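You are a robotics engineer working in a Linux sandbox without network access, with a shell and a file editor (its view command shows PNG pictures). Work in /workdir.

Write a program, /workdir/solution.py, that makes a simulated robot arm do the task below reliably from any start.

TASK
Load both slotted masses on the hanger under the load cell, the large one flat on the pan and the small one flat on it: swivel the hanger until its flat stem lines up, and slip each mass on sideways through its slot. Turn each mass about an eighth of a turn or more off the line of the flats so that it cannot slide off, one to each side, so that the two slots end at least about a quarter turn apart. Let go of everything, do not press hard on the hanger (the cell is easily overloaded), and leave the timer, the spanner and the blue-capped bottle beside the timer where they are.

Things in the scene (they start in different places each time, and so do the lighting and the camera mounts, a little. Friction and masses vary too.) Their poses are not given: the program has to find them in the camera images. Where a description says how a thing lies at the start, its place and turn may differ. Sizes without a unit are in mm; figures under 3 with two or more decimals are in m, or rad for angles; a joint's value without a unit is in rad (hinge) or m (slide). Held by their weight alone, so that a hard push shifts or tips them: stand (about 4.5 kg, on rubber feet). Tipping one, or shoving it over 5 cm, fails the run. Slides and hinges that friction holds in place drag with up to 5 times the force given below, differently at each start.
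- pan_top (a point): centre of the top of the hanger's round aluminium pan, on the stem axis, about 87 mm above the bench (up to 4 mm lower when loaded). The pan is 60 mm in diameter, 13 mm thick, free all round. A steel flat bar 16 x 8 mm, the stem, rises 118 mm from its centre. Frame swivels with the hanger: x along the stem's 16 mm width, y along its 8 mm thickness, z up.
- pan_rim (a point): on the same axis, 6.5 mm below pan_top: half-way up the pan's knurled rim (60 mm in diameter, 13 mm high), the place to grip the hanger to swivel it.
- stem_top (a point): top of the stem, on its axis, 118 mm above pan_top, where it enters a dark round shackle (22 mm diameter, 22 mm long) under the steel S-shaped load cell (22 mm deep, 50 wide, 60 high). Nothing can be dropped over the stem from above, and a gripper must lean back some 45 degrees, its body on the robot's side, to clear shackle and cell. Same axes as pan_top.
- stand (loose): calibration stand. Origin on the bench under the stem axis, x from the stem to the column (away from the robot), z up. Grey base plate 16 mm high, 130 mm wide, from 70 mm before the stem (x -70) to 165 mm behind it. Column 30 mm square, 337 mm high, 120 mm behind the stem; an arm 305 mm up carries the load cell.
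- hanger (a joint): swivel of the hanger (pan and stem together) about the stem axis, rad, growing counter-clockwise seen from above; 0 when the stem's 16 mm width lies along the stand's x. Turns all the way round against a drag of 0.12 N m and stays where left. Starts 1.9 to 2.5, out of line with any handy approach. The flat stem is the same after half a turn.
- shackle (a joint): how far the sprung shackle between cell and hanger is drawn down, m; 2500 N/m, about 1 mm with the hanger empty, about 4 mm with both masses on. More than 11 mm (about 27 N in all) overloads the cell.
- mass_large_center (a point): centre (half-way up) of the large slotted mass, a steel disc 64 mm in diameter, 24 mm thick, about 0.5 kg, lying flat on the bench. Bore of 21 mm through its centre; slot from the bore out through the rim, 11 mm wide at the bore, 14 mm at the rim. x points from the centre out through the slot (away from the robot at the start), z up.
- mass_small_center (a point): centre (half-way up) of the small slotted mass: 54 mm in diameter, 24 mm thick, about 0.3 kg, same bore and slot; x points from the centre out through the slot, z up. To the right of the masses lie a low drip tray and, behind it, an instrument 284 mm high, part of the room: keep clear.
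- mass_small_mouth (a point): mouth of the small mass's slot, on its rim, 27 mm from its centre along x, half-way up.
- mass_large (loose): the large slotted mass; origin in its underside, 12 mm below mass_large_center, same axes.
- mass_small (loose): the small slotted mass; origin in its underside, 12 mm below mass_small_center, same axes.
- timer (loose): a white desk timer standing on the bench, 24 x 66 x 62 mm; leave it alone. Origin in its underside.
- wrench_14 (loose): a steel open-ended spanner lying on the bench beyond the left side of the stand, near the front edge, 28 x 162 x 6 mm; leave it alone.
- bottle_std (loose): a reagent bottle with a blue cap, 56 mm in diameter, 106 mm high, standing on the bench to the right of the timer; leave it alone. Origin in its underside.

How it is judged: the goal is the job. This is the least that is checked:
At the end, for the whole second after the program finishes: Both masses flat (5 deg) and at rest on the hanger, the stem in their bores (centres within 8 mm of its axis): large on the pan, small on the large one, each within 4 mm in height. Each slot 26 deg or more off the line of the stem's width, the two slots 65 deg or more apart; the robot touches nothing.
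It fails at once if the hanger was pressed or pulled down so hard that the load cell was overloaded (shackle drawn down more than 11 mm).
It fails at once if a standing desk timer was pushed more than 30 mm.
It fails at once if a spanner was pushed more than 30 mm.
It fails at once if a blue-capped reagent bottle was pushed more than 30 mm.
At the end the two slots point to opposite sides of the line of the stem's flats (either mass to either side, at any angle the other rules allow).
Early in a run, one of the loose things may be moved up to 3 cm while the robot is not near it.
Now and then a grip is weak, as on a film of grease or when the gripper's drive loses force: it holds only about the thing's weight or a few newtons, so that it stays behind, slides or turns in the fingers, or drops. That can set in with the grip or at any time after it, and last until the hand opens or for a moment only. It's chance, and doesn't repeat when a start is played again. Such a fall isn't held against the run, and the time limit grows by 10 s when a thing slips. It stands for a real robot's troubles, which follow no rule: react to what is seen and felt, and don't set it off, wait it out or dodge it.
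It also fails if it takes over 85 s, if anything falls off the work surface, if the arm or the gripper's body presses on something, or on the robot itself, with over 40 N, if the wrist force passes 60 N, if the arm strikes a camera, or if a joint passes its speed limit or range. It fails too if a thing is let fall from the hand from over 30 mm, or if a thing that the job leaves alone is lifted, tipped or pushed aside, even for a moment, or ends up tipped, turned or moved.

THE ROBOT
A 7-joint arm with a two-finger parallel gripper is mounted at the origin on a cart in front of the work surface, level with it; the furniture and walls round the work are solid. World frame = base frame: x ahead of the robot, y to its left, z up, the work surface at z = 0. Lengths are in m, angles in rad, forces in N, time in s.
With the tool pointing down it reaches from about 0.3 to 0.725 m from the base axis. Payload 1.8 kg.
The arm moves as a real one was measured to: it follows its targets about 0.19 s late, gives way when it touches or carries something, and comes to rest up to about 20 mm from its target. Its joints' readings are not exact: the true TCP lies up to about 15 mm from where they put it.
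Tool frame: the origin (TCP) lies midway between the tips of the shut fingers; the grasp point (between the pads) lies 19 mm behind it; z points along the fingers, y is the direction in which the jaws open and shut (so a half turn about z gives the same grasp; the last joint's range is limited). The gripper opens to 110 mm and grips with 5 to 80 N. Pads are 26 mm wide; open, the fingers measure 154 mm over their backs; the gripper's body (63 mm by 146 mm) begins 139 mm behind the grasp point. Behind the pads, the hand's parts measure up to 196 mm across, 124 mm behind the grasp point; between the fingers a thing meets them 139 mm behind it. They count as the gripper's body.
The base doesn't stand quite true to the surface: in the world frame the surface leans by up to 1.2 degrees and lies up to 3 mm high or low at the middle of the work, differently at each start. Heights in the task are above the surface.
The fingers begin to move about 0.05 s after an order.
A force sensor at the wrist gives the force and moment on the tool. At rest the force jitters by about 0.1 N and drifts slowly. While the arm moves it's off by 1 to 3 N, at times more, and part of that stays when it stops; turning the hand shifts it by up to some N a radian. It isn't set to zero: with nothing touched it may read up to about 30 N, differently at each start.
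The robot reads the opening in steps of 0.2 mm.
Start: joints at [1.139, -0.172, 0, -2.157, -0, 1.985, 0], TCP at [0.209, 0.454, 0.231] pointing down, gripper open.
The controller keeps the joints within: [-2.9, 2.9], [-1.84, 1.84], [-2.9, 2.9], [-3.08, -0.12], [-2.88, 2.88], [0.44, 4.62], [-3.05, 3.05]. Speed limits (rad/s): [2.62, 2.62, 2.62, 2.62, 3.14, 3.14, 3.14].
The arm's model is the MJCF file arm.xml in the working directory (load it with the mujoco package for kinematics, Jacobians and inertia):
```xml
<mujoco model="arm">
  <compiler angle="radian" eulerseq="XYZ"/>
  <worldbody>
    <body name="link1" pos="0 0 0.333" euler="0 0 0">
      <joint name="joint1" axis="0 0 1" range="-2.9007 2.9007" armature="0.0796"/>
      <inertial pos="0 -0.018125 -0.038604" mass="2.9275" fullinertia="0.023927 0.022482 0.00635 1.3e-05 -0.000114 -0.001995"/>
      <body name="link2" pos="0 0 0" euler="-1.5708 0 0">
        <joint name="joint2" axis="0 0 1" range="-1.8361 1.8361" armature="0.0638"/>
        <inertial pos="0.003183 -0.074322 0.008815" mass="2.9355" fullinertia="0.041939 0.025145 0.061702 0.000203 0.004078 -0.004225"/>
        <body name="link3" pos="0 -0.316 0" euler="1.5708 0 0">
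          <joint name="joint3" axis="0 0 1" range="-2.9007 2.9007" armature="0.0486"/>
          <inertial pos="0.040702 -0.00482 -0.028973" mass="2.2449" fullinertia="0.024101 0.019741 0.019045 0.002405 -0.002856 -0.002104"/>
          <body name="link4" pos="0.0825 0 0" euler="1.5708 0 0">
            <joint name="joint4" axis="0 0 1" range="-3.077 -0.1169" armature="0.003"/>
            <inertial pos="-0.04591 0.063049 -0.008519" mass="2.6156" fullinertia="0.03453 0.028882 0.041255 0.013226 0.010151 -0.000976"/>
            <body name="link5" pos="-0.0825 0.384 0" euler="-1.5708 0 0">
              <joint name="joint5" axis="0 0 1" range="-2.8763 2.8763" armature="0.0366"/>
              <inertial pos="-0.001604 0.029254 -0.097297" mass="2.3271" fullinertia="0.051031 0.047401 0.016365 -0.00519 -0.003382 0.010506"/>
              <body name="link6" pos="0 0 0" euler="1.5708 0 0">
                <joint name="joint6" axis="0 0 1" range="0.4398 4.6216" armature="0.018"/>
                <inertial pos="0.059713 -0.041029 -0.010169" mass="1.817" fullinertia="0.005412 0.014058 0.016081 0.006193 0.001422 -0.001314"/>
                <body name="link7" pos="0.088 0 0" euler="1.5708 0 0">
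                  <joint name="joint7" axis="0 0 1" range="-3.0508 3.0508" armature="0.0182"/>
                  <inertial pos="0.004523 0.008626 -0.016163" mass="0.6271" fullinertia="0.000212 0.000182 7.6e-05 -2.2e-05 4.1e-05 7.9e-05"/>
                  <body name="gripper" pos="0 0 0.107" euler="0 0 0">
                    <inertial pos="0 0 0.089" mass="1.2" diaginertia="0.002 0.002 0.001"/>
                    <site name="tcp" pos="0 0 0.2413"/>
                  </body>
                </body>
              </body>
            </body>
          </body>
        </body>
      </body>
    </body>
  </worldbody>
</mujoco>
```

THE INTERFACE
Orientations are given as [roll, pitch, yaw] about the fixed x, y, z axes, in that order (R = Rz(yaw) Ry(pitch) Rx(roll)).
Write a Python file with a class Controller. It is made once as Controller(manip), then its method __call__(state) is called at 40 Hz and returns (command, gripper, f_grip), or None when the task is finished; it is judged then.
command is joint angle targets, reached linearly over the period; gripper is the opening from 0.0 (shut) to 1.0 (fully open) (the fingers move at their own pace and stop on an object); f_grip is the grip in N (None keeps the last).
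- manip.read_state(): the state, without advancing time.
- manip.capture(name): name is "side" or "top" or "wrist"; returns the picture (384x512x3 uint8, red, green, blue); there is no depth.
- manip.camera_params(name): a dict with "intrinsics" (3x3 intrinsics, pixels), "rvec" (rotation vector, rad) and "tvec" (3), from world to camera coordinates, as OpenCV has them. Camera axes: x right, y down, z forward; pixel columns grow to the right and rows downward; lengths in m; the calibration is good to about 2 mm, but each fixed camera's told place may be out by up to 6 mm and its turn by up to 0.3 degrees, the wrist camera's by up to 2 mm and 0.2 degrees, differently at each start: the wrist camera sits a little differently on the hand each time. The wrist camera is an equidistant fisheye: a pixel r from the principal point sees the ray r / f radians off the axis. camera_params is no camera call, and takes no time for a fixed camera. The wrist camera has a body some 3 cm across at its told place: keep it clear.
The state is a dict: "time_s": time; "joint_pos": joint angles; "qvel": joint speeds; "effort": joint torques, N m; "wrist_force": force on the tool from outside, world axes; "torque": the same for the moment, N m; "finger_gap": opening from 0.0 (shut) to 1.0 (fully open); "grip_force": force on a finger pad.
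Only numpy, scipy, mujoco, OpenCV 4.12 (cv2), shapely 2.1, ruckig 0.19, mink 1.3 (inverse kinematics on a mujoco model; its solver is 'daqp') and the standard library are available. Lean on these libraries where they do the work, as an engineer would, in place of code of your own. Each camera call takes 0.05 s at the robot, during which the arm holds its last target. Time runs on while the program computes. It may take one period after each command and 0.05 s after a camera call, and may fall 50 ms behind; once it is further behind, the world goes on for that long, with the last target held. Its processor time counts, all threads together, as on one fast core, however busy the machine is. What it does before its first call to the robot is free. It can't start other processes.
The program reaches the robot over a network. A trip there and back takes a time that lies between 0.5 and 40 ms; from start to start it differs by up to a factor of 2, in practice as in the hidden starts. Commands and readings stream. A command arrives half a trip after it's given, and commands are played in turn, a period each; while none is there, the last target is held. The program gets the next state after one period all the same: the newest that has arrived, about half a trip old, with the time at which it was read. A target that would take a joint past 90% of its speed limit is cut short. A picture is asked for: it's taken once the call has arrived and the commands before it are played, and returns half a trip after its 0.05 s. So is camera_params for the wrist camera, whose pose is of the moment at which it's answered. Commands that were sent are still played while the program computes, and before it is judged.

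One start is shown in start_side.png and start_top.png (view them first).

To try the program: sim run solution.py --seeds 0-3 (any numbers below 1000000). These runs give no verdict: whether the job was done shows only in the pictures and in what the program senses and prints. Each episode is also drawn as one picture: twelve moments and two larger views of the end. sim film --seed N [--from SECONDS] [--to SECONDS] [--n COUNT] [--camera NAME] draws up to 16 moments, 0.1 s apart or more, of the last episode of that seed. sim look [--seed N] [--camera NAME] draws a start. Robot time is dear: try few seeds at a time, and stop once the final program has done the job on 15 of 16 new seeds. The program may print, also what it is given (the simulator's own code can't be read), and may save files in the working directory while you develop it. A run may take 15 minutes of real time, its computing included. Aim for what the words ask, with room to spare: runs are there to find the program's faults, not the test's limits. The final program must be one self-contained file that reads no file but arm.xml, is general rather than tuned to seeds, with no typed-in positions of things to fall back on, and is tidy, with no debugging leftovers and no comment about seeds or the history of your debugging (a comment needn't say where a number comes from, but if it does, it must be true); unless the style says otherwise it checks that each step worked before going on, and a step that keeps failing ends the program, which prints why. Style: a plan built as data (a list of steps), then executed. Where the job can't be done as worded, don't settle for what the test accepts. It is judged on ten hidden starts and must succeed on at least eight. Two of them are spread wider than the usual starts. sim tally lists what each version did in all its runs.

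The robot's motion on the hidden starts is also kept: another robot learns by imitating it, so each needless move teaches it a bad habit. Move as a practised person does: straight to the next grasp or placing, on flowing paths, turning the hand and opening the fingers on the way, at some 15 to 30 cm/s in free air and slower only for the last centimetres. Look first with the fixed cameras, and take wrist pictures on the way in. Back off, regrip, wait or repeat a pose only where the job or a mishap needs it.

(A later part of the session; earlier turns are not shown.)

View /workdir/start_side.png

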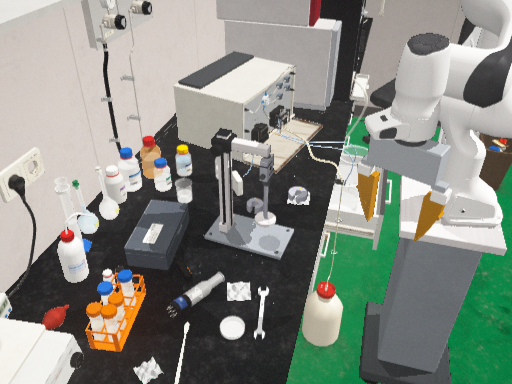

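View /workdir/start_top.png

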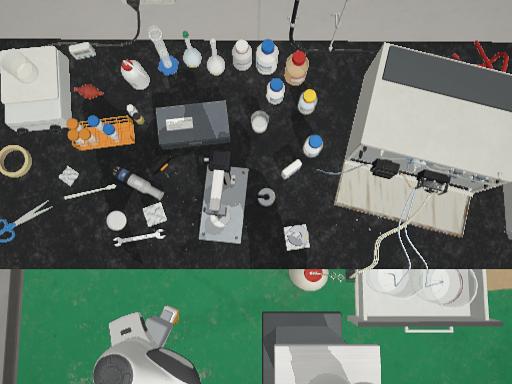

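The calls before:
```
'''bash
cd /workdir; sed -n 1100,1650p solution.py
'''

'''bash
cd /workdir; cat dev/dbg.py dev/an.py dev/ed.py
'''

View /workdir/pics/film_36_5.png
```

```text
        return self.see_stand(view) or (search > 0 and self.see_stand(view, search))

    def look_for_changes(self):
        """Follows loose things that have been moved a little since the survey."""
        view = self.robot.top_view()
        bottles = find_bottles(view)
        plate = stand_solids(self.stand)["plate"]
        for name, old in list(self.masses.items()):
            new = find_masses(view, [name], [plate] + bottles, around=old).get(name)
            if (new is not None and np.linalg.norm((new - old)[:2] + self.top_offset[:2]) < 0.04
                    and abs(wrap(new[3] - old[3])) < 30 * DEG):
                self.seen_from_top[name] = new[:3]
                self.masses[name] = new + np.r_[self.top_offset, 0, 0, 0]
        ignore = [plate] + [mass_solid(*mass) for mass in self.masses.items()]
        for new in bottles + find_timers(view, ignore):
            self.loose = [new if np.linalg.norm(new.centre - old.centre) < 0.045
                          and new.half[2] == old.half[2] else old for old in self.loose]

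    # -- moving

    def watch(self, force_limit):
        robot = self.robot
        if self.held and abs(robot.gap - self.gripped_gap) > 0.003:
            raise StepFailed(f"the {self.held} mass is slipping from the fingers")
        if np.linalg.norm(robot.force) > force_limit:
            raise StepFailed(f"the hand met something, with {np.linalg.norm(robot.force):.0f} N")

    def run(self, seconds=None, left=0.0, force_limit=15.0, yielding=False, until=None):
        """Follows the path for some seconds, or to `left` seconds before the arm arrives."""
        robot = self.robot
        end = np.inf if seconds is None else robot.path.time + seconds
        while robot.path.time < end and (seconds is not None or robot.remaining > left):
            yield
            self.watch(force_limit)
            if yielding:
                robot.give_way()
            if until and until():
                return True
        return False

    def travel(self, goal, without=()):
        """Starts along a clear route; returns as its last stroke begins."""
        robot = self.robot
        spheres = hand_spheres(robot.opening, RADIUS[self.held] if self.held else 0.0)
        *vias, goal = choose_route(robot.path.goal, goal, self.stand, spheres, self.solids(without))
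        for via in vias:
            yield from self.run(0.5 * robot.move(via))
        robot.move(goal)

    def close_on(self, radius):
        robot = self.robot
        robot.opening, robot.in_contact = 0.0, True
        gaps = deque(maxlen=4)

        def stopped():
            gaps.append(robot.gap)
            return len(gaps) == 4 and max(gaps) < 2 * radius + 0.006 and np.ptp(gaps) < 0.0005

        yield from self.run(1.5, force_limit=25.0, yielding=True, until=stopped)
        robot.path.stop_at(robot.pose())
        if not -SQUEEZE < robot.gap - 2 * radius < 0.003:
            raise StepFailed(f"the fingers closed to {robot.gap * 1e3:.0f} mm")

    def let_go(self, radius):
        robot = self.robot
        self.held, robot.payload, robot.opening = None, 0.0, jaw_opening(radius)
        yield from self.run(1.0, force_limit=25.0, until=lambda: robot.gap > 2 * radius + 0.008)
        robot.in_contact = False

    def back_off(self, distance=0.06):
        """Starts drawing the fingers back from around the hanger."""
        goal = self.robot.path.goal
        self.robot.move(goal + np.r_[0.012 * UP - distance * heading(goal[3]), 0], 0.65)

    def lower(self, place):
        """Lowers the held mass until what is under it takes its weight."""
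        robot, weight = self.robot, WEIGHT[self.held]
        start, rest = robot.force[2], self.pose_to_hold(place, 0.0)[2]

        def borne():
            return robot.force[2] - start > (1.4 if robot.pose()[2] < rest + 0.003 else 0.7 * weight + 1.5)

        for depth in (0.004, 0.009, 0.014):
            goal = np.r_[robot.path.goal[:2], rest - depth, robot.path.goal[3]]
            robot.move(goal, 0.35 + 3.7 * np.sqrt(abs(goal[2] - robot.path.goal[2])))
            if (yield from self.run(left=0.05, until=borne)):
                robot.path.stop_at(np.r_[robot.path.at()[:2], robot.pose()[2], robot.path.at()[3]])
                robot.in_contact = True
                self.masses[self.held] = self.held_pose(robot.hand())
                return
        raise StepFailed(f"nothing took the weight of the {self.held} mass")

    # -- the steps of the plan

    def survey(self):
        view = self.robot.top_view()
        self.stand = find_stand(view)
        if self.stand is None:
            raise StepFailed("the stand is not in the top picture")
        self.stand[6] += 2.2  # the middle of the hanger's starting range
        plate, bottles = stand_solids(self.stand)["plate"], find_bottles(view)
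        self.masses = find_masses(view, RADIUS, [plate] + bottles)
        if len(self.masses) < 2:
            raise StepFailed("the two masses are not both in the top picture")
        self.loose = bottles + find_timers(view, [plate] + [mass_solid(*m) for m in self.masses.items()])
        self.instrument, self.bare_spots = find_instrument(view), find_bare_spots(view)
        costs = {name: grip_costs(name, pose, pose[3] - SKEWS, self.solids(without=(name, "large")))
                 for name, pose in self.masses.items()}
        self.stem_goal, self.sides = choose_stem_yaw(self.stand, costs)
        yield

    def swivel(self):
        return wrap(self.stem_goal - self.stand[6] + np.pi / 4, np.pi) - np.pi / 4

    def rim_pose(self, yaw, back=0.0):
        rim = self.seat("large") - UP * (PAN_THICKNESS / 2 + 0.006)
        return np.r_[rim + (0.004 - back) * heading(yaw) + 0.5 * back * UP, yaw]

    def rim_yaw(self):
        """A heading from which the whole swivel can be done in one turn of the hand."""
        low, high = yaw_range(self.stand)
        return np.clip(max(75 * DEG, 45 * DEG - self.swivel()), low, high - 10 * DEG)

    def grip_pan(self):
        robot = self.robot
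        robot.opening = jaw_opening(PAN_RADIUS)
        first = robot.path is None
        if first:
            solids = stand_solids(self.stand)
            robot.set_out(self.rim_pose(75 * DEG, 0.10),
                          [solids[part] for part in ("plate", "pan", "stem", "cell", "head")])
        else:
            robot.move(self.rim_pose(self.rim_yaw(), 0.07))
        yield from self.run(left=0.35)
        before = self.stand[:3].copy()
        for _ in range(3):
            if self.see_stand((yield from robot.wrist_view()), 0.045, np.pi / 2):
                break
            yield from self.run(0.2)
        else:
            raise StepFailed("the hanger is not in the wrist picture")
        if first:
            self.follow_top_frame(self.stand[:3] - before)
        yaw = self.rim_yaw()
        robot.tare()
        yield from self.run(0.45 * robot.move(self.rim_pose(yaw, 0.045)))
        robot.move(self.rim_pose(yaw), 0.9)
        for _ in range(2):
            yield from self.run(0.25, force_limit=10.0)
            view = yield from robot.wrist_view()
            if not (self.see_stand(view, stem_range=15 * DEG) or self.see_stand(view, 0.036, 15 * DEG)):
                raise StepFailed("the hanger was lost from sight")
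            robot.move(self.rim_pose(yaw), 0.35)
        yield from self.run(left=0.1, force_limit=10.0)
        robot.tare()
        yield from self.close_on(PAN_RADIUS)

    def follow_top_frame(self, shift):
        """Shifts the top camera's findings as it erred on the stand, unless that was moved."""
        if np.linalg.norm(shift[:2]) > 0.02:
            shift = shift * UP
        self.top_offset = shift
        for pose in self.masses.values():
            pose[:3] += shift

    def swivel_hanger(self):
        robot = self.robot
        low, high = yaw_range(self.stand)
        start = robot.path.goal
        yaw = np.clip(start[3] + self.swivel(), low, high)
        pivot = self.seat("large") - start[:3]
        robot.move(np.r_[start[:3] + pivot - turn(yaw - start[3]) @ pivot, yaw])
        yield from self.run(force_limit=18.0, yielding=True)
        turned = robot.pose()[3] - start[3]
        robot.opening = jaw_opening(PAN_RADIUS)
        view = yield from robot.wrist_view()
        expected, self.stand[6] = self.stand[6] + turned, self.stand[6] + turned / 2
        seen = self.see_stand(view, stem_range=abs(turned) / 2 + 15 * DEG)
        yield from self.let_go(PAN_RADIUS)
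        if not seen or abs(wrap(self.stand[6] - self.stem_goal, np.pi)) > 12 * DEG:
            raise StepFailed(f"the stem lags by {wrap(self.stand[6] - expected, np.pi) / DEG:.0f} degrees")
        self.look_for_changes()
        yield
        self.back_off()
        yield from self.run(0.3)

    def grip_yaw(self, name, current=None):
        """The best heading at which to grip a mass for loading; None if it must be turned first."""
        pose = self.masses[name]
        slot = self.stem_goal + wrap(pose[3] - self.stem_goal)
        costs = (grip_costs(name, pose, slot - SKEWS, self.solids(without=(name,)))
                 + loading_costs(self.stand, self.stem_line(self.stem_goal), SKEWS, self.sides[name]))
        if current is not None:
            costs += ((slot - SKEWS - current) / (10 * DEG)) ** 2
        return slot - SKEWS[costs.argmin()] if np.isfinite(costs).any() else None

    def turning_yaw(self, name, current=None):
        """A heading at which to grip a mass in order to turn it, with no pad on the slot."""
        pose, yaws = self.masses[name], np.arange(0, 111, 4) * DEG
        costs = grip_costs(name, pose, yaws, self.solids(without=(name,)))
        costs += 4 * (np.abs(wrap(pose[3] - yaws + np.pi / 2, np.pi)) < 25 * DEG)
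        costs += (shortfall(100 * DEG, yaws + wrap(np.pi / 2 - pose[3])) / (15 * DEG)) ** 2
        costs += (shortfall(yaws + wrap(np.pi / 2 - pose[3]), 25 * DEG) / (15 * DEG)) ** 2
        costs += 0.5 * (wrap(pose[3] - yaws) / MAX_SKEW).clip(-2, 2) ** 2
        if current is not None:
            costs += ((yaws - current) / (10 * DEG)) ** 2
        if not np.isfinite(costs).any():
            raise StepFailed(f"there is no room to grip the {name} mass")
        return yaws[costs.argmin()]

    def take(self, name):
        """Closes on a mass, and measures how it sits in the fingers."""
        robot = self.robot
        robot.tare()
        yield from self.close_on(RADIUS[name])
        view = yield from robot.wrist_view()
        if not self.see_resting(view, name):
            raise StepFailed(f"the {name} mass does not show between the fingers")
        tcp, rotation, _ = view.hand
        pose = self.masses[name]
        self.in_hand = self.as_gripped = rotation.T @ (pose[:3] - tcp), rotation.T @ rotation_of(pose)
        self.held, self.gripped_gap = name, robot.gap
        robot.payload, robot.in_contact = WEIGHT[name], False
        self.on_hanger.discard(name)

    def pick_from_bench(self, name):
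        """Grips and lifts a mass; returns whether that grip will do for loading it."""
        robot = self.robot

        def choose(current=None):
            yaw = self.grip_yaw(name, current) if is_level(self.masses[name]) else None
            return (yaw, True) if yaw is not None else (self.turning_yaw(name, current), False)

        yaw, _ = choose()
        robot.opening = jaw_opening(RADIUS[name])
        yield from self.travel(grip_pose(self.masses[name], yaw, *HOVER))
        yield from self.run(left=0.45)
        for _ in range(3):
            view, old = (yield from robot.wrist_view()), self.masses[name]
            if self.see_resting(view, name, 0.046):
                break
            if (pose := self.see_fallen(view, name, old, old[3])) is not None:
                self.masses[name] = pose
                break
            yield from self.run(0.2)
        else:
            raise StepFailed(f"the {name} mass is not in the wrist picture")
        if name in self.seen_from_top:
            self.top_offset = self.masses[name][:3] - self.seen_from_top.pop(name)
        yaw, loadable = choose(yaw)
        change = grip_pose(self.masses[name], yaw, *HOVER) - robot.path.goal
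        aside = np.linalg.norm(change[:3]) + 0.06 * abs(change[3])
        robot.move(grip_pose(self.masses[name], yaw, 0.042), 0.6 + 8 * aside)
        yield from self.run(0.2 + 6 * aside)
        robot.tare()
        robot.move(grip_pose(self.masses[name], yaw), 0.85)
        for _ in range(2):
            yield from self.run(0.2, force_limit=10.0)
            self.see_resting((yield from robot.wrist_view()), name)
            robot.move(grip_pose(self.masses[name], yaw), 0.35)
        if (yield from self.run(left=0.1, until=lambda: robot.force[2] > 6.0)):
            robot.path.stop_at(robot.pose() + (0, 0, 0.002, 0))
            if robot.path.goal[2] > grip_pose(self.masses[name], yaw)[2] + 0.012:
                raise StepFailed(f"a finger came down on something beside the {name} mass")
        yield from self.take(name)
        away = (self.masses[name] - self.stand[:6])[:3] * (1, 1, 0)
        overlap = PAN_RADIUS + RADIUS[name] + 0.015 - np.linalg.norm(away)
        if overlap > 0:  # it has fallen under the pan
            robot.move(robot.path.goal + np.r_[0.012 * UP + overlap * away / np.linalg.norm(away), 0])
            yield from self.run(left=0.2)
        return loadable

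    def put_on_bench(self, name):
        """Sets the held mass down nearby, where it is easy to grip and its slot points to the left."""
        robot = self.robot
        here, solids = robot.path.goal, self.solids()
        yaw = np.clip(80 * DEG - self.skew(), 20 * DEG, 95 * DEG)
        spots = self.bare_spots + self.top_offset
        poses = np.c_[spots + UP * MASS_HEIGHT / 2, np.full(len(spots), yaw)]
        spheres = hand_spheres(MAX_OPENING, RADIUS[name])
        room = np.minimum(clearance(poses, spheres, solids),
                          clearance(np.c_[poses[:, :3], np.full(len(spots), 65 * DEG)], spheres, solids))
        if not len(spots) or room.max() < 0.005:
            raise StepFailed(f"there is no room to put the {name} mass down")
        spot = spots[np.argmin(np.linalg.norm(spots - here[:3], axis=1) + 10 * shortfall(room, 0.03))]
        if here[2] < spot[2] + 0.05:
            yield from self.run(0.5 * robot.move(here + (0, 0, 0.04, 0)))
        yield from self.travel(self.pose_to_hold(spot + 0.035 * UP, yaw + self.skew()))
        yield from self.run(left=0.3)
        yield from self.lower(spot)
        self.masses[name][2], self.masses[name][4:] = spot[2], 0.0
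        yield from self.let_go(RADIUS[name])
        yield from self.run(0.5 * robot.move(robot.path.goal + (0, 0, 0.04, 0)))

    def pick_from_hanger(self, name):
        """Takes a fresh grip on a mass that rests on the hanger, and floats it."""
        robot = self.robot
        low, high = yaw_range(self.stand)
        slot = self.stem_goal + wrap(self.masses[name][3] - self.stem_goal)
        to_go = self.sides[name] * (TWIST - self.twist_of(name))
        yaw = np.clip((low + high - to_go) / 2, slot - MAX_SKEW, slot + MAX_SKEW).clip(low, high)
        robot.opening = jaw_opening(RADIUS[name])
        robot.move(grip_pose(self.masses[name], yaw, 0.003))
        yield from self.run(left=0.2, force_limit=10.0)
        if not self.see_resting((yield from robot.wrist_view()), name):
            raise StepFailed(f"the {name} mass does not show on the hanger")
        robot.move(grip_pose(self.masses[name], yaw), 0.35)
        yield from self.run(force_limit=10.0)
        yield from self.take(name)
        robot.move(robot.path.goal + (0, 0, FLOAT + WEIGHT[name] / SHACKLE_STIFFNESS, 0))
        yield from self.run()

    def pick(self, name):
        if name in self.on_hanger:
            yield from self.pick_from_hanger(name)
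            return
        for _ in range(4):
            if (yield from self.pick_from_bench(name)):
                return
            yield from self.put_on_bench(name)
        raise StepFailed(f"the {name} mass cannot be turned to a usable heading")

    def slot_pose(self, name, short, twist=0.0):
        """The hand pose with the held mass floating `short` of its seat, along the stem's width."""
        line = self.stem_line(self.stem_goal)
        place = self.seat(name) + UP * FLOAT - short * heading(line + twist)
        return self.pose_to_hold(place, line + twist)

    def on_stem(self, name):
        along, across = self.off_stem(name)
        return (along < RADIUS[name] + STEM_HALF[0] and abs(across) < 0.008
                and self.masses[name][2] > self.seat(name)[2] - 0.01)

    def line_up(self, name):
        robot = self.robot
        if self.on_stem(name):
            return
        short = RADIUS[name] + STEM_HALF[0] + 0.018
        goal = self.slot_pose(name, short + 0.008)
        lift = robot.path.goal.copy()
        lift[2] = max(goal[2] - 0.02, lift[2])
        yield from self.run(0.45 * robot.move(lift))
        yield from self.travel(goal)
        yield from self.run(left=0.3)
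        for _ in range(6):
            seen = yield from self.look_at_work(search=0.036)
            goal = self.slot_pose(name, short)
            change = (goal - robot.path.goal)[:3] @ turn(self.stem_line(self.stem_goal))
            robot.move(goal, 0.4 + 10 * np.linalg.norm(change))
            if seen and np.hypot(*change[1:]) < 0.003:
                return
            yield from self.run(left=0.25)
        raise StepFailed(f"the slot of the {name} mass cannot be lined up with the stem")

    def slip_on(self, name):
        """Slides the slot along the stem until that is just behind the centre of the bore."""
        robot, home = self.robot, -0.0015
        if self.on_stem(name) and self.twist_of(name) ** 2 > (15 * DEG) ** 2:
            return
        robot.tare()
        way = np.linalg.norm((self.slot_pose(name, home) - robot.path.goal)[:2])
        end = robot.path.time + robot.move(self.slot_pose(name, home), 0.5 + 18 * way)
        while robot.path.time < end + 1.5:
            yield from self.run(0.35, force_limit=11.0, yielding=True)
            yield from self.look_at_work()
            if self.off_stem(name)[0] < 0.0025 and robot.path.time > end - 0.3:
                return
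            robot.move(self.slot_pose(name, home), 0.35)
        raise StepFailed(f"the {name} mass sticks {self.off_stem(name)[0] * 1e3:.0f} mm short")

    def twist(self, name):
        robot = self.robot
        low, high = yaw_range(self.stand)

        def goal():
            pose = self.slot_pose(name, -0.001, self.sides[name] * TWIST)
            return np.r_[pose[:3], np.clip(pose[3], low - 4 * DEG, high + 4 * DEG)]

        robot.move(self.slot_pose(name, -0.0015, self.sides[name] * self.twist_of(name)), 0.3)
        for _ in range(3):
            robot.move(goal())
            yield from self.run(left=0.25, force_limit=12.0, yielding=True)
            self.stem_sigma = np.hypot(self.stem_sigma, 4 * DEG)
            yield from self.look_at_work()
            if self.twist_of(name) > TWIST - 7 * DEG:
                robot.move(np.r_[goal()[:3], robot.path.goal[3]], 0.35)
                return
        raise StepFailed(f"the {name} mass turns only {self.twist_of(name) / DEG:.0f} degrees")

    def set_down(self, name):
        robot = self.robot
        yield from self.lower(self.seat(name) - UP * WEIGHT[name] / SHACKLE_STIFFNESS)
        self.on_hanger.add(name)
        yield from self.let_go(RADIUS[name])
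        view = yield from robot.wrist_view()
        self.see_stand(view)
        if not self.see_resting(view, name):
            raise StepFailed(f"the {name} mass does not show on the hanger")
        pose = self.masses[name]
        if np.linalg.norm(self.off_stem(name)) > 0.006 or abs(pose[2] - self.seat(name)[2]) > 0.007:
            raise StepFailed(f"the {name} mass is not on its seat")
        if self.twist_of(name) < 40 * DEG:
            raise StepFailed(f"the {name} mass is turned only {self.twist_of(name) / DEG:.0f} degrees")
        self.back_off()
        yield from self.run(0.35)

    def finish(self):
        yield from self.run(left=-0.1)

    # -- after a step has failed

    def leave_pan(self):
        if self.robot.path is not None:
            yield from self.robot.halt()
            self.robot.tare()
            yield from self.let_go(PAN_RADIUS)

    def recover_mass(self, name):
        """Gets the mass out of the hand, and finds out where it rests."""
        robot = self.robot
        if self.held:
            self.masses[name] = self.held_pose(robot.hand())
        for _ in chain(robot.halt(), range(6)):
            robot.payload *= robot.gap > RADIUS[name]
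            yield
        robot.tare()
        if self.held and robot.gap > 0.015:
            self.gripped_gap = robot.gap
            self.see_held((yield from robot.wrist_view()))
            yield from self.unload(name)
        yield from self.let_go(RADIUS[name])
        self.on_hanger.discard(name)
        here = robot.path.goal
        if np.linalg.norm(here[:2] - self.stand[:2]) < 0.05 and here[2] > self.stand[2] + 0.07:
            view = yield from robot.wrist_view()
            self.see_stand(view)
            self.masses[name] = np.r_[here[:2], self.seat(name)[2], self.masses[name][3], 0, 0]
            if self.see_resting(view, name, 0.024) and self.on_stem(name):
                self.on_hanger.add(name)
                return
        yield from self.find_again(name)

    def unload(self, name):
        """Sets the held mass down: on the hanger if it is well over the pan, else on the bench."""
        robot = self.robot
        if self.on_stem(name):
            along = self.off_stem(name)[0]
            if along < 0.018:
                yield from self.lower(self.seat(name) - UP * WEIGHT[name] / SHACKLE_STIFFNESS)
                return
            way = (RADIUS[name] + 0.035 - along) * heading(self.stem_line(self.stem_goal))
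            robot.move(robot.path.goal - np.r_[way, 0], 0.8)
            yield from self.run(left=0.2, yielding=True)
        if robot.pose()[2] > self.top_offset[2] + MASS_HEIGHT or self.masses[name][2] > self.top_offset[2] + 0.005:
            yield from self.put_on_bench(name)

    def landings(self, place, yaw):
        """How a fallen mass may lie near a place: on the bench, on the plate, or leaning on its edge."""
        bench = np.r_[place[:2], self.top_offset[2], yaw, 0, 0]
        if stand_solids(self.stand)["plate"].distance(bench[:3] + 0.008 * UP) > 0.07:
            return [bench]
        x, y, _ = (place[:3] - self.stand[:3]) @ turn(self.stand[3])
        at_front = PLATE_FRONT - x > abs(y) - PLATE_HALF_WIDTH
        downhill = heading(self.stand[3] + (np.pi if at_front else np.sign(y) * np.pi / 2))
        leaning = np.r_[place[:2], self.stand[2] + 0.011, yaw, 20 * DEG * np.cross(UP, downhill)[:2]]
        return [bench, np.r_[place[:2], self.stand[2] + PLATE_TOP, yaw, 0, 0], leaning]

    def find_again(self, name):
        """Looks for a mass under the hand, and failing that, moves aside for the top camera."""
        robot, last = self.robot, self.masses.pop(name)
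        here = robot.path.goal
        hover = here - np.r_[HOVER[1] * heading(here[3]), 0]
        hover[2] = max(here[2], self.stand[2] + MASS_HEIGHT + HOVER[0])
        robot.move(hover)
        try:
            yield from self.run(left=0.1)
            view = yield from robot.wrist_view()
            found = self.see_fallen(view, name, (last[:3] + here[:3]) / 2, last[3])
            if found is None:
                yield from self.travel(np.r_[self.stand[:3] + (-0.12, -0.02, 0.17), 70 * DEG])
                yield from self.run()
                others = [mass_solid(*mass) for mass in self.masses.items()]
                found = find_masses(robot.top_view(), [name], self.loose + others).get(name)
                if found is None:
                    raise StepFailed(f"the {name} mass is nowhere to be seen")
                found[:3] += self.top_offset
            last = found
        finally:
            self.masses[name] = last


# ---------------------------------------------------------------- the plan and its execution

@dataclass(frozen=True)
class Step:
    name: str
    action: object
    args: tuple = ()
    recovery: object = None  # run after a failure, with the same arguments
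    resume: str = ""         # the step to go on from after that


PLAN = [
    Step("survey the bench", Job.survey, resume="survey the bench"),
    Step("grip the pan", Job.grip_pan, (), Job.leave_pan, "grip the pan"),
    Step("swivel the hanger", Job.swivel_hanger, (), Job.leave_pan, "grip the pan"),
    *(Step(f"{verb} the {name} mass", action, (name,), Job.recover_mass, f"pick the {name} mass")
      for name in ("large", "small")
      for verb, action in (("pick", Job.pick), ("line up", Job.line_up), ("slip on", Job.slip_on),
                           ("twist", Job.twist), ("set down", Job.set_down))),
    Step("stand clear", Job.finish, resume="stand clear"),
]


class Controller:
    def __init__(self, manip):
        self.robot = Robot(manip)
        self.job = Job(self.robot)
        self.execution = self.execute()

    def __call__(self, state):
        self.robot.sense(state)
        try:
            next(self.execution)
        except StopIteration:
            return None
        return self.robot.command()

    def execute(self):
        names, failures = [step.name for step in PLAN], Counter()
        index, recovering = 0, False
        while index < len(PLAN):
            step = PLAN[index]
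            try:
                if not recovering:
                    yield from step.action(self.job, *step.args)
                    index += 1
                else:
                    if step.recovery:
                        yield from step.recovery(self.job, *step.args)
                    index, recovering = names.index(step.resume), False
            except StepFailed as failure:
                failures[step.name] += 1
                recovering = True
                print(f"{self.robot.state['time_s']:.1f} s, {step.name}: {failure}")
                if failures[step.name] >= MAX_ATTEMPTS:
                    print(f"Giving up: '{step.name}' failed {MAX_ATTEMPTS} times.")
                    return
        twists = ", ".join(f"{name} {self.job.twist_of(name) * self.job.sides[name] / DEG:+.0f}"
                           for name in RADIUS)
        print(f"Both masses are loaded; slots off the flats, in degrees: {twists}.")
```

```text


# ---- development logging
import pickle, time as _time
np.set_printoptions(precision=1, suppress=True, linewidth=200)
LOG=dict(ticks=[],fits=[],views=[],steps=[],top=[])
_C=Controller;_fs=fit_stand;_fm=fit_mass
def _rec(kind,view,f,extra):
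    if not LOG['views'] or LOG['views'][-1]['id'] is not view:
        LOG['views'].append(dict(id=view,t=CUR.robot.state['time_s'],st=CUR.robot.state,step=LOG['steps'][-1][1]))
    LOG['fits'].append((len(LOG['views'])-1,kind,f.pose.copy(),f.sigma,f.support,extra))
def fit_stand(view,prior,sig,masses=(),sag=0.,search=0.,stem_range=0.):
    f=_fs(view,prior,sig,masses,sag,search,stem_range);_rec('stand',view,f,dict(prior=prior.copy(),sig=sig,sag=sag,search=search,stem_range=stem_range,masses={k:v.copy() for k,v in CUR.job.masses.items()}));return f
def fit_mass(view,name,prior,sig,solids=(),search=0.):
    f=_fm(view,name,prior,sig,solids,search);_rec(name,view,f,dict(prior=prior.copy(),sig=sig,search=search,stand=CUR.job.stand.copy(),held=CUR.job.held));return f
def _wrap(s):
    def act(job,*a):
        LOG['steps'].append((job.robot.state['time_s'],s.name));yield from s.action(job,*a)
    def rec(job,*a):
        LOG['steps'].append((job.robot.state['time_s'],'RECOVER '+s.name));yield from s.recovery(job,*a)
    return Step(s.name,act,s.args,rec if s.recovery else None,s.resume)
PLAN=[_wrap(s) for s in PLAN]
class Controller(_C):
    def __init__(s,m):
        global CUR;CUR=s;super().__init__(m)
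    def __call__(s,st):
        try: c=super().__call__(st)
        except Exception:
            import traceback;print(traceback.format_exc());c=None
        r=s.robot
        if c is not None: LOG['ticks'].append(dict(st=st,c=c,ref=None if r.path is None else r.path.at(),due=None if r.path is None else r.path.at(-.145),f=r.force,pose=r.pose(),bias=r.servo.bias.copy(),held=s.job.held))
        else:
            for n in ('side','top'): LOG['top'].append((r.manip.capture(n),r.manip.camera_params(n)))
            LOG['end']=r.manip.capture('wrist')
            for v in LOG['views']:
                w=v.pop('id');v.update(image=w.image,eye=w.eye,rot=w.rotation,hand=tuple(w.hand))
            LOG['K']=r.intrinsics;f='data/r%.2f.pkl'%_time.time();pickle.dump(LOG,open(f,'wb'));print(f,' '.join('%.1f'%t for t,n in LOG['steps']))
        return c
import sys,glob,pickle
sys.path.insert(0,'/workdir');sys.path.insert(0,'/workdir/dev')
from solution import *
from util import save,grid
np.set_printoptions(precision=1,suppress=True,linewidth=220)
def getlog(k): return pickle.load(open(sorted(glob.glob('/workdir/data/r*.pkl'))[k],'rb'))
def view(L,i): v=L['views'][i];return View(v['image'],L['K'],v['eye'],v['rot'],Hand(*v['hand']))
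def fits(L,t0=0,t1=999):
    last=None
    for i,k,p,s,sup,e in L['fits']:
        v=L['views'][i]
        if not t0<=v['t']<=t1: continue
        x=''
        if k!='stand':
            tcp,R,_=v['hand'];x='inhand %s'%(R.T@(p[:3]-tcp)*1e3) if e['held'] else '';last=(i,p)
        elif last and last[0]==i: x='rel %s tw %.1f'%((p[:3]+rotation_of(p)[:,2]*(last[1][2]-p[2])-last[1][:3])[:2]@turn(last[1][3])[:2,:2]*1e3,(last[1][3]-p[6])/DEG)
        print('%2d %5.2f %-12s %-5s'%(i,v['t'],v['step'][:12],k),p[:3]*1e3,p[3:]/DEG,'S' if e['search'] else '',' '.join('%s:%.1f'%(a[:6],b) for a,b in sup.items()),x)
def ticks(L,t0=0,t1=999,n=4):
    for T in L['ticks'][::n]:
        t=T['st']['time_s']
        if t0<=t<=t1 and T['ref'] is not None:
            u=np.array([1e3,1e3,1e3,1/DEG]);print('%5.2f'%t,[s for a,s in L['steps'] if a<=t][-1][:10],T['pose']*u,'err',(T['pose']-T['due'])*u,'F',T['f'],'gap %.1f gf %.0f'%(T['st']['finger_gap']*110,T['st']['grip_force']))
def pics(L,idx,f='/tmp/z0.png',n=5,k=2):
    o=[]
    for i in idx:
        v=view(L,i);im=cv2.resize(v.image,None,fx=k,fy=k,interpolation=cv2.INTER_CUBIC)
        for j,kind,p,s,sup,e in L['fits']:
            if j==i:
                P=placed(stand_edges(p,v.eye,e['sag']) if kind=='stand' else mass_edges(kind),p)[0]
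                for u in v.project(P): cv2.circle(im,tuple(((u+.5)*k-.5).round().astype(int).tolist()),0,(255,0,0) if kind=='stand' else (0,160,255),-1)
        im=im[70*k:310*k,140*k:380*k].copy();cv2.putText(im,'%d %.1f'%(i,L['views'][i]['t']),(5,20),0,.7,(255,255,0),2);o.append(im)
    save(f,grid(o,n))
def sub(f,*pairs):
    s=open(f).read()
    for a,b in zip(pairs[::2],pairs[1::2]):
        if isinstance(a,tuple):
            i=s.index(a[0]);j=s.index(a[1],i) if a[1] else len(s);s=s[:i]+b+s[j:]
        else:
            assert s.count(a)==1,(f,a,s.count(a));s=s.replace(a,b)
    open(f,'w').write(s)
```

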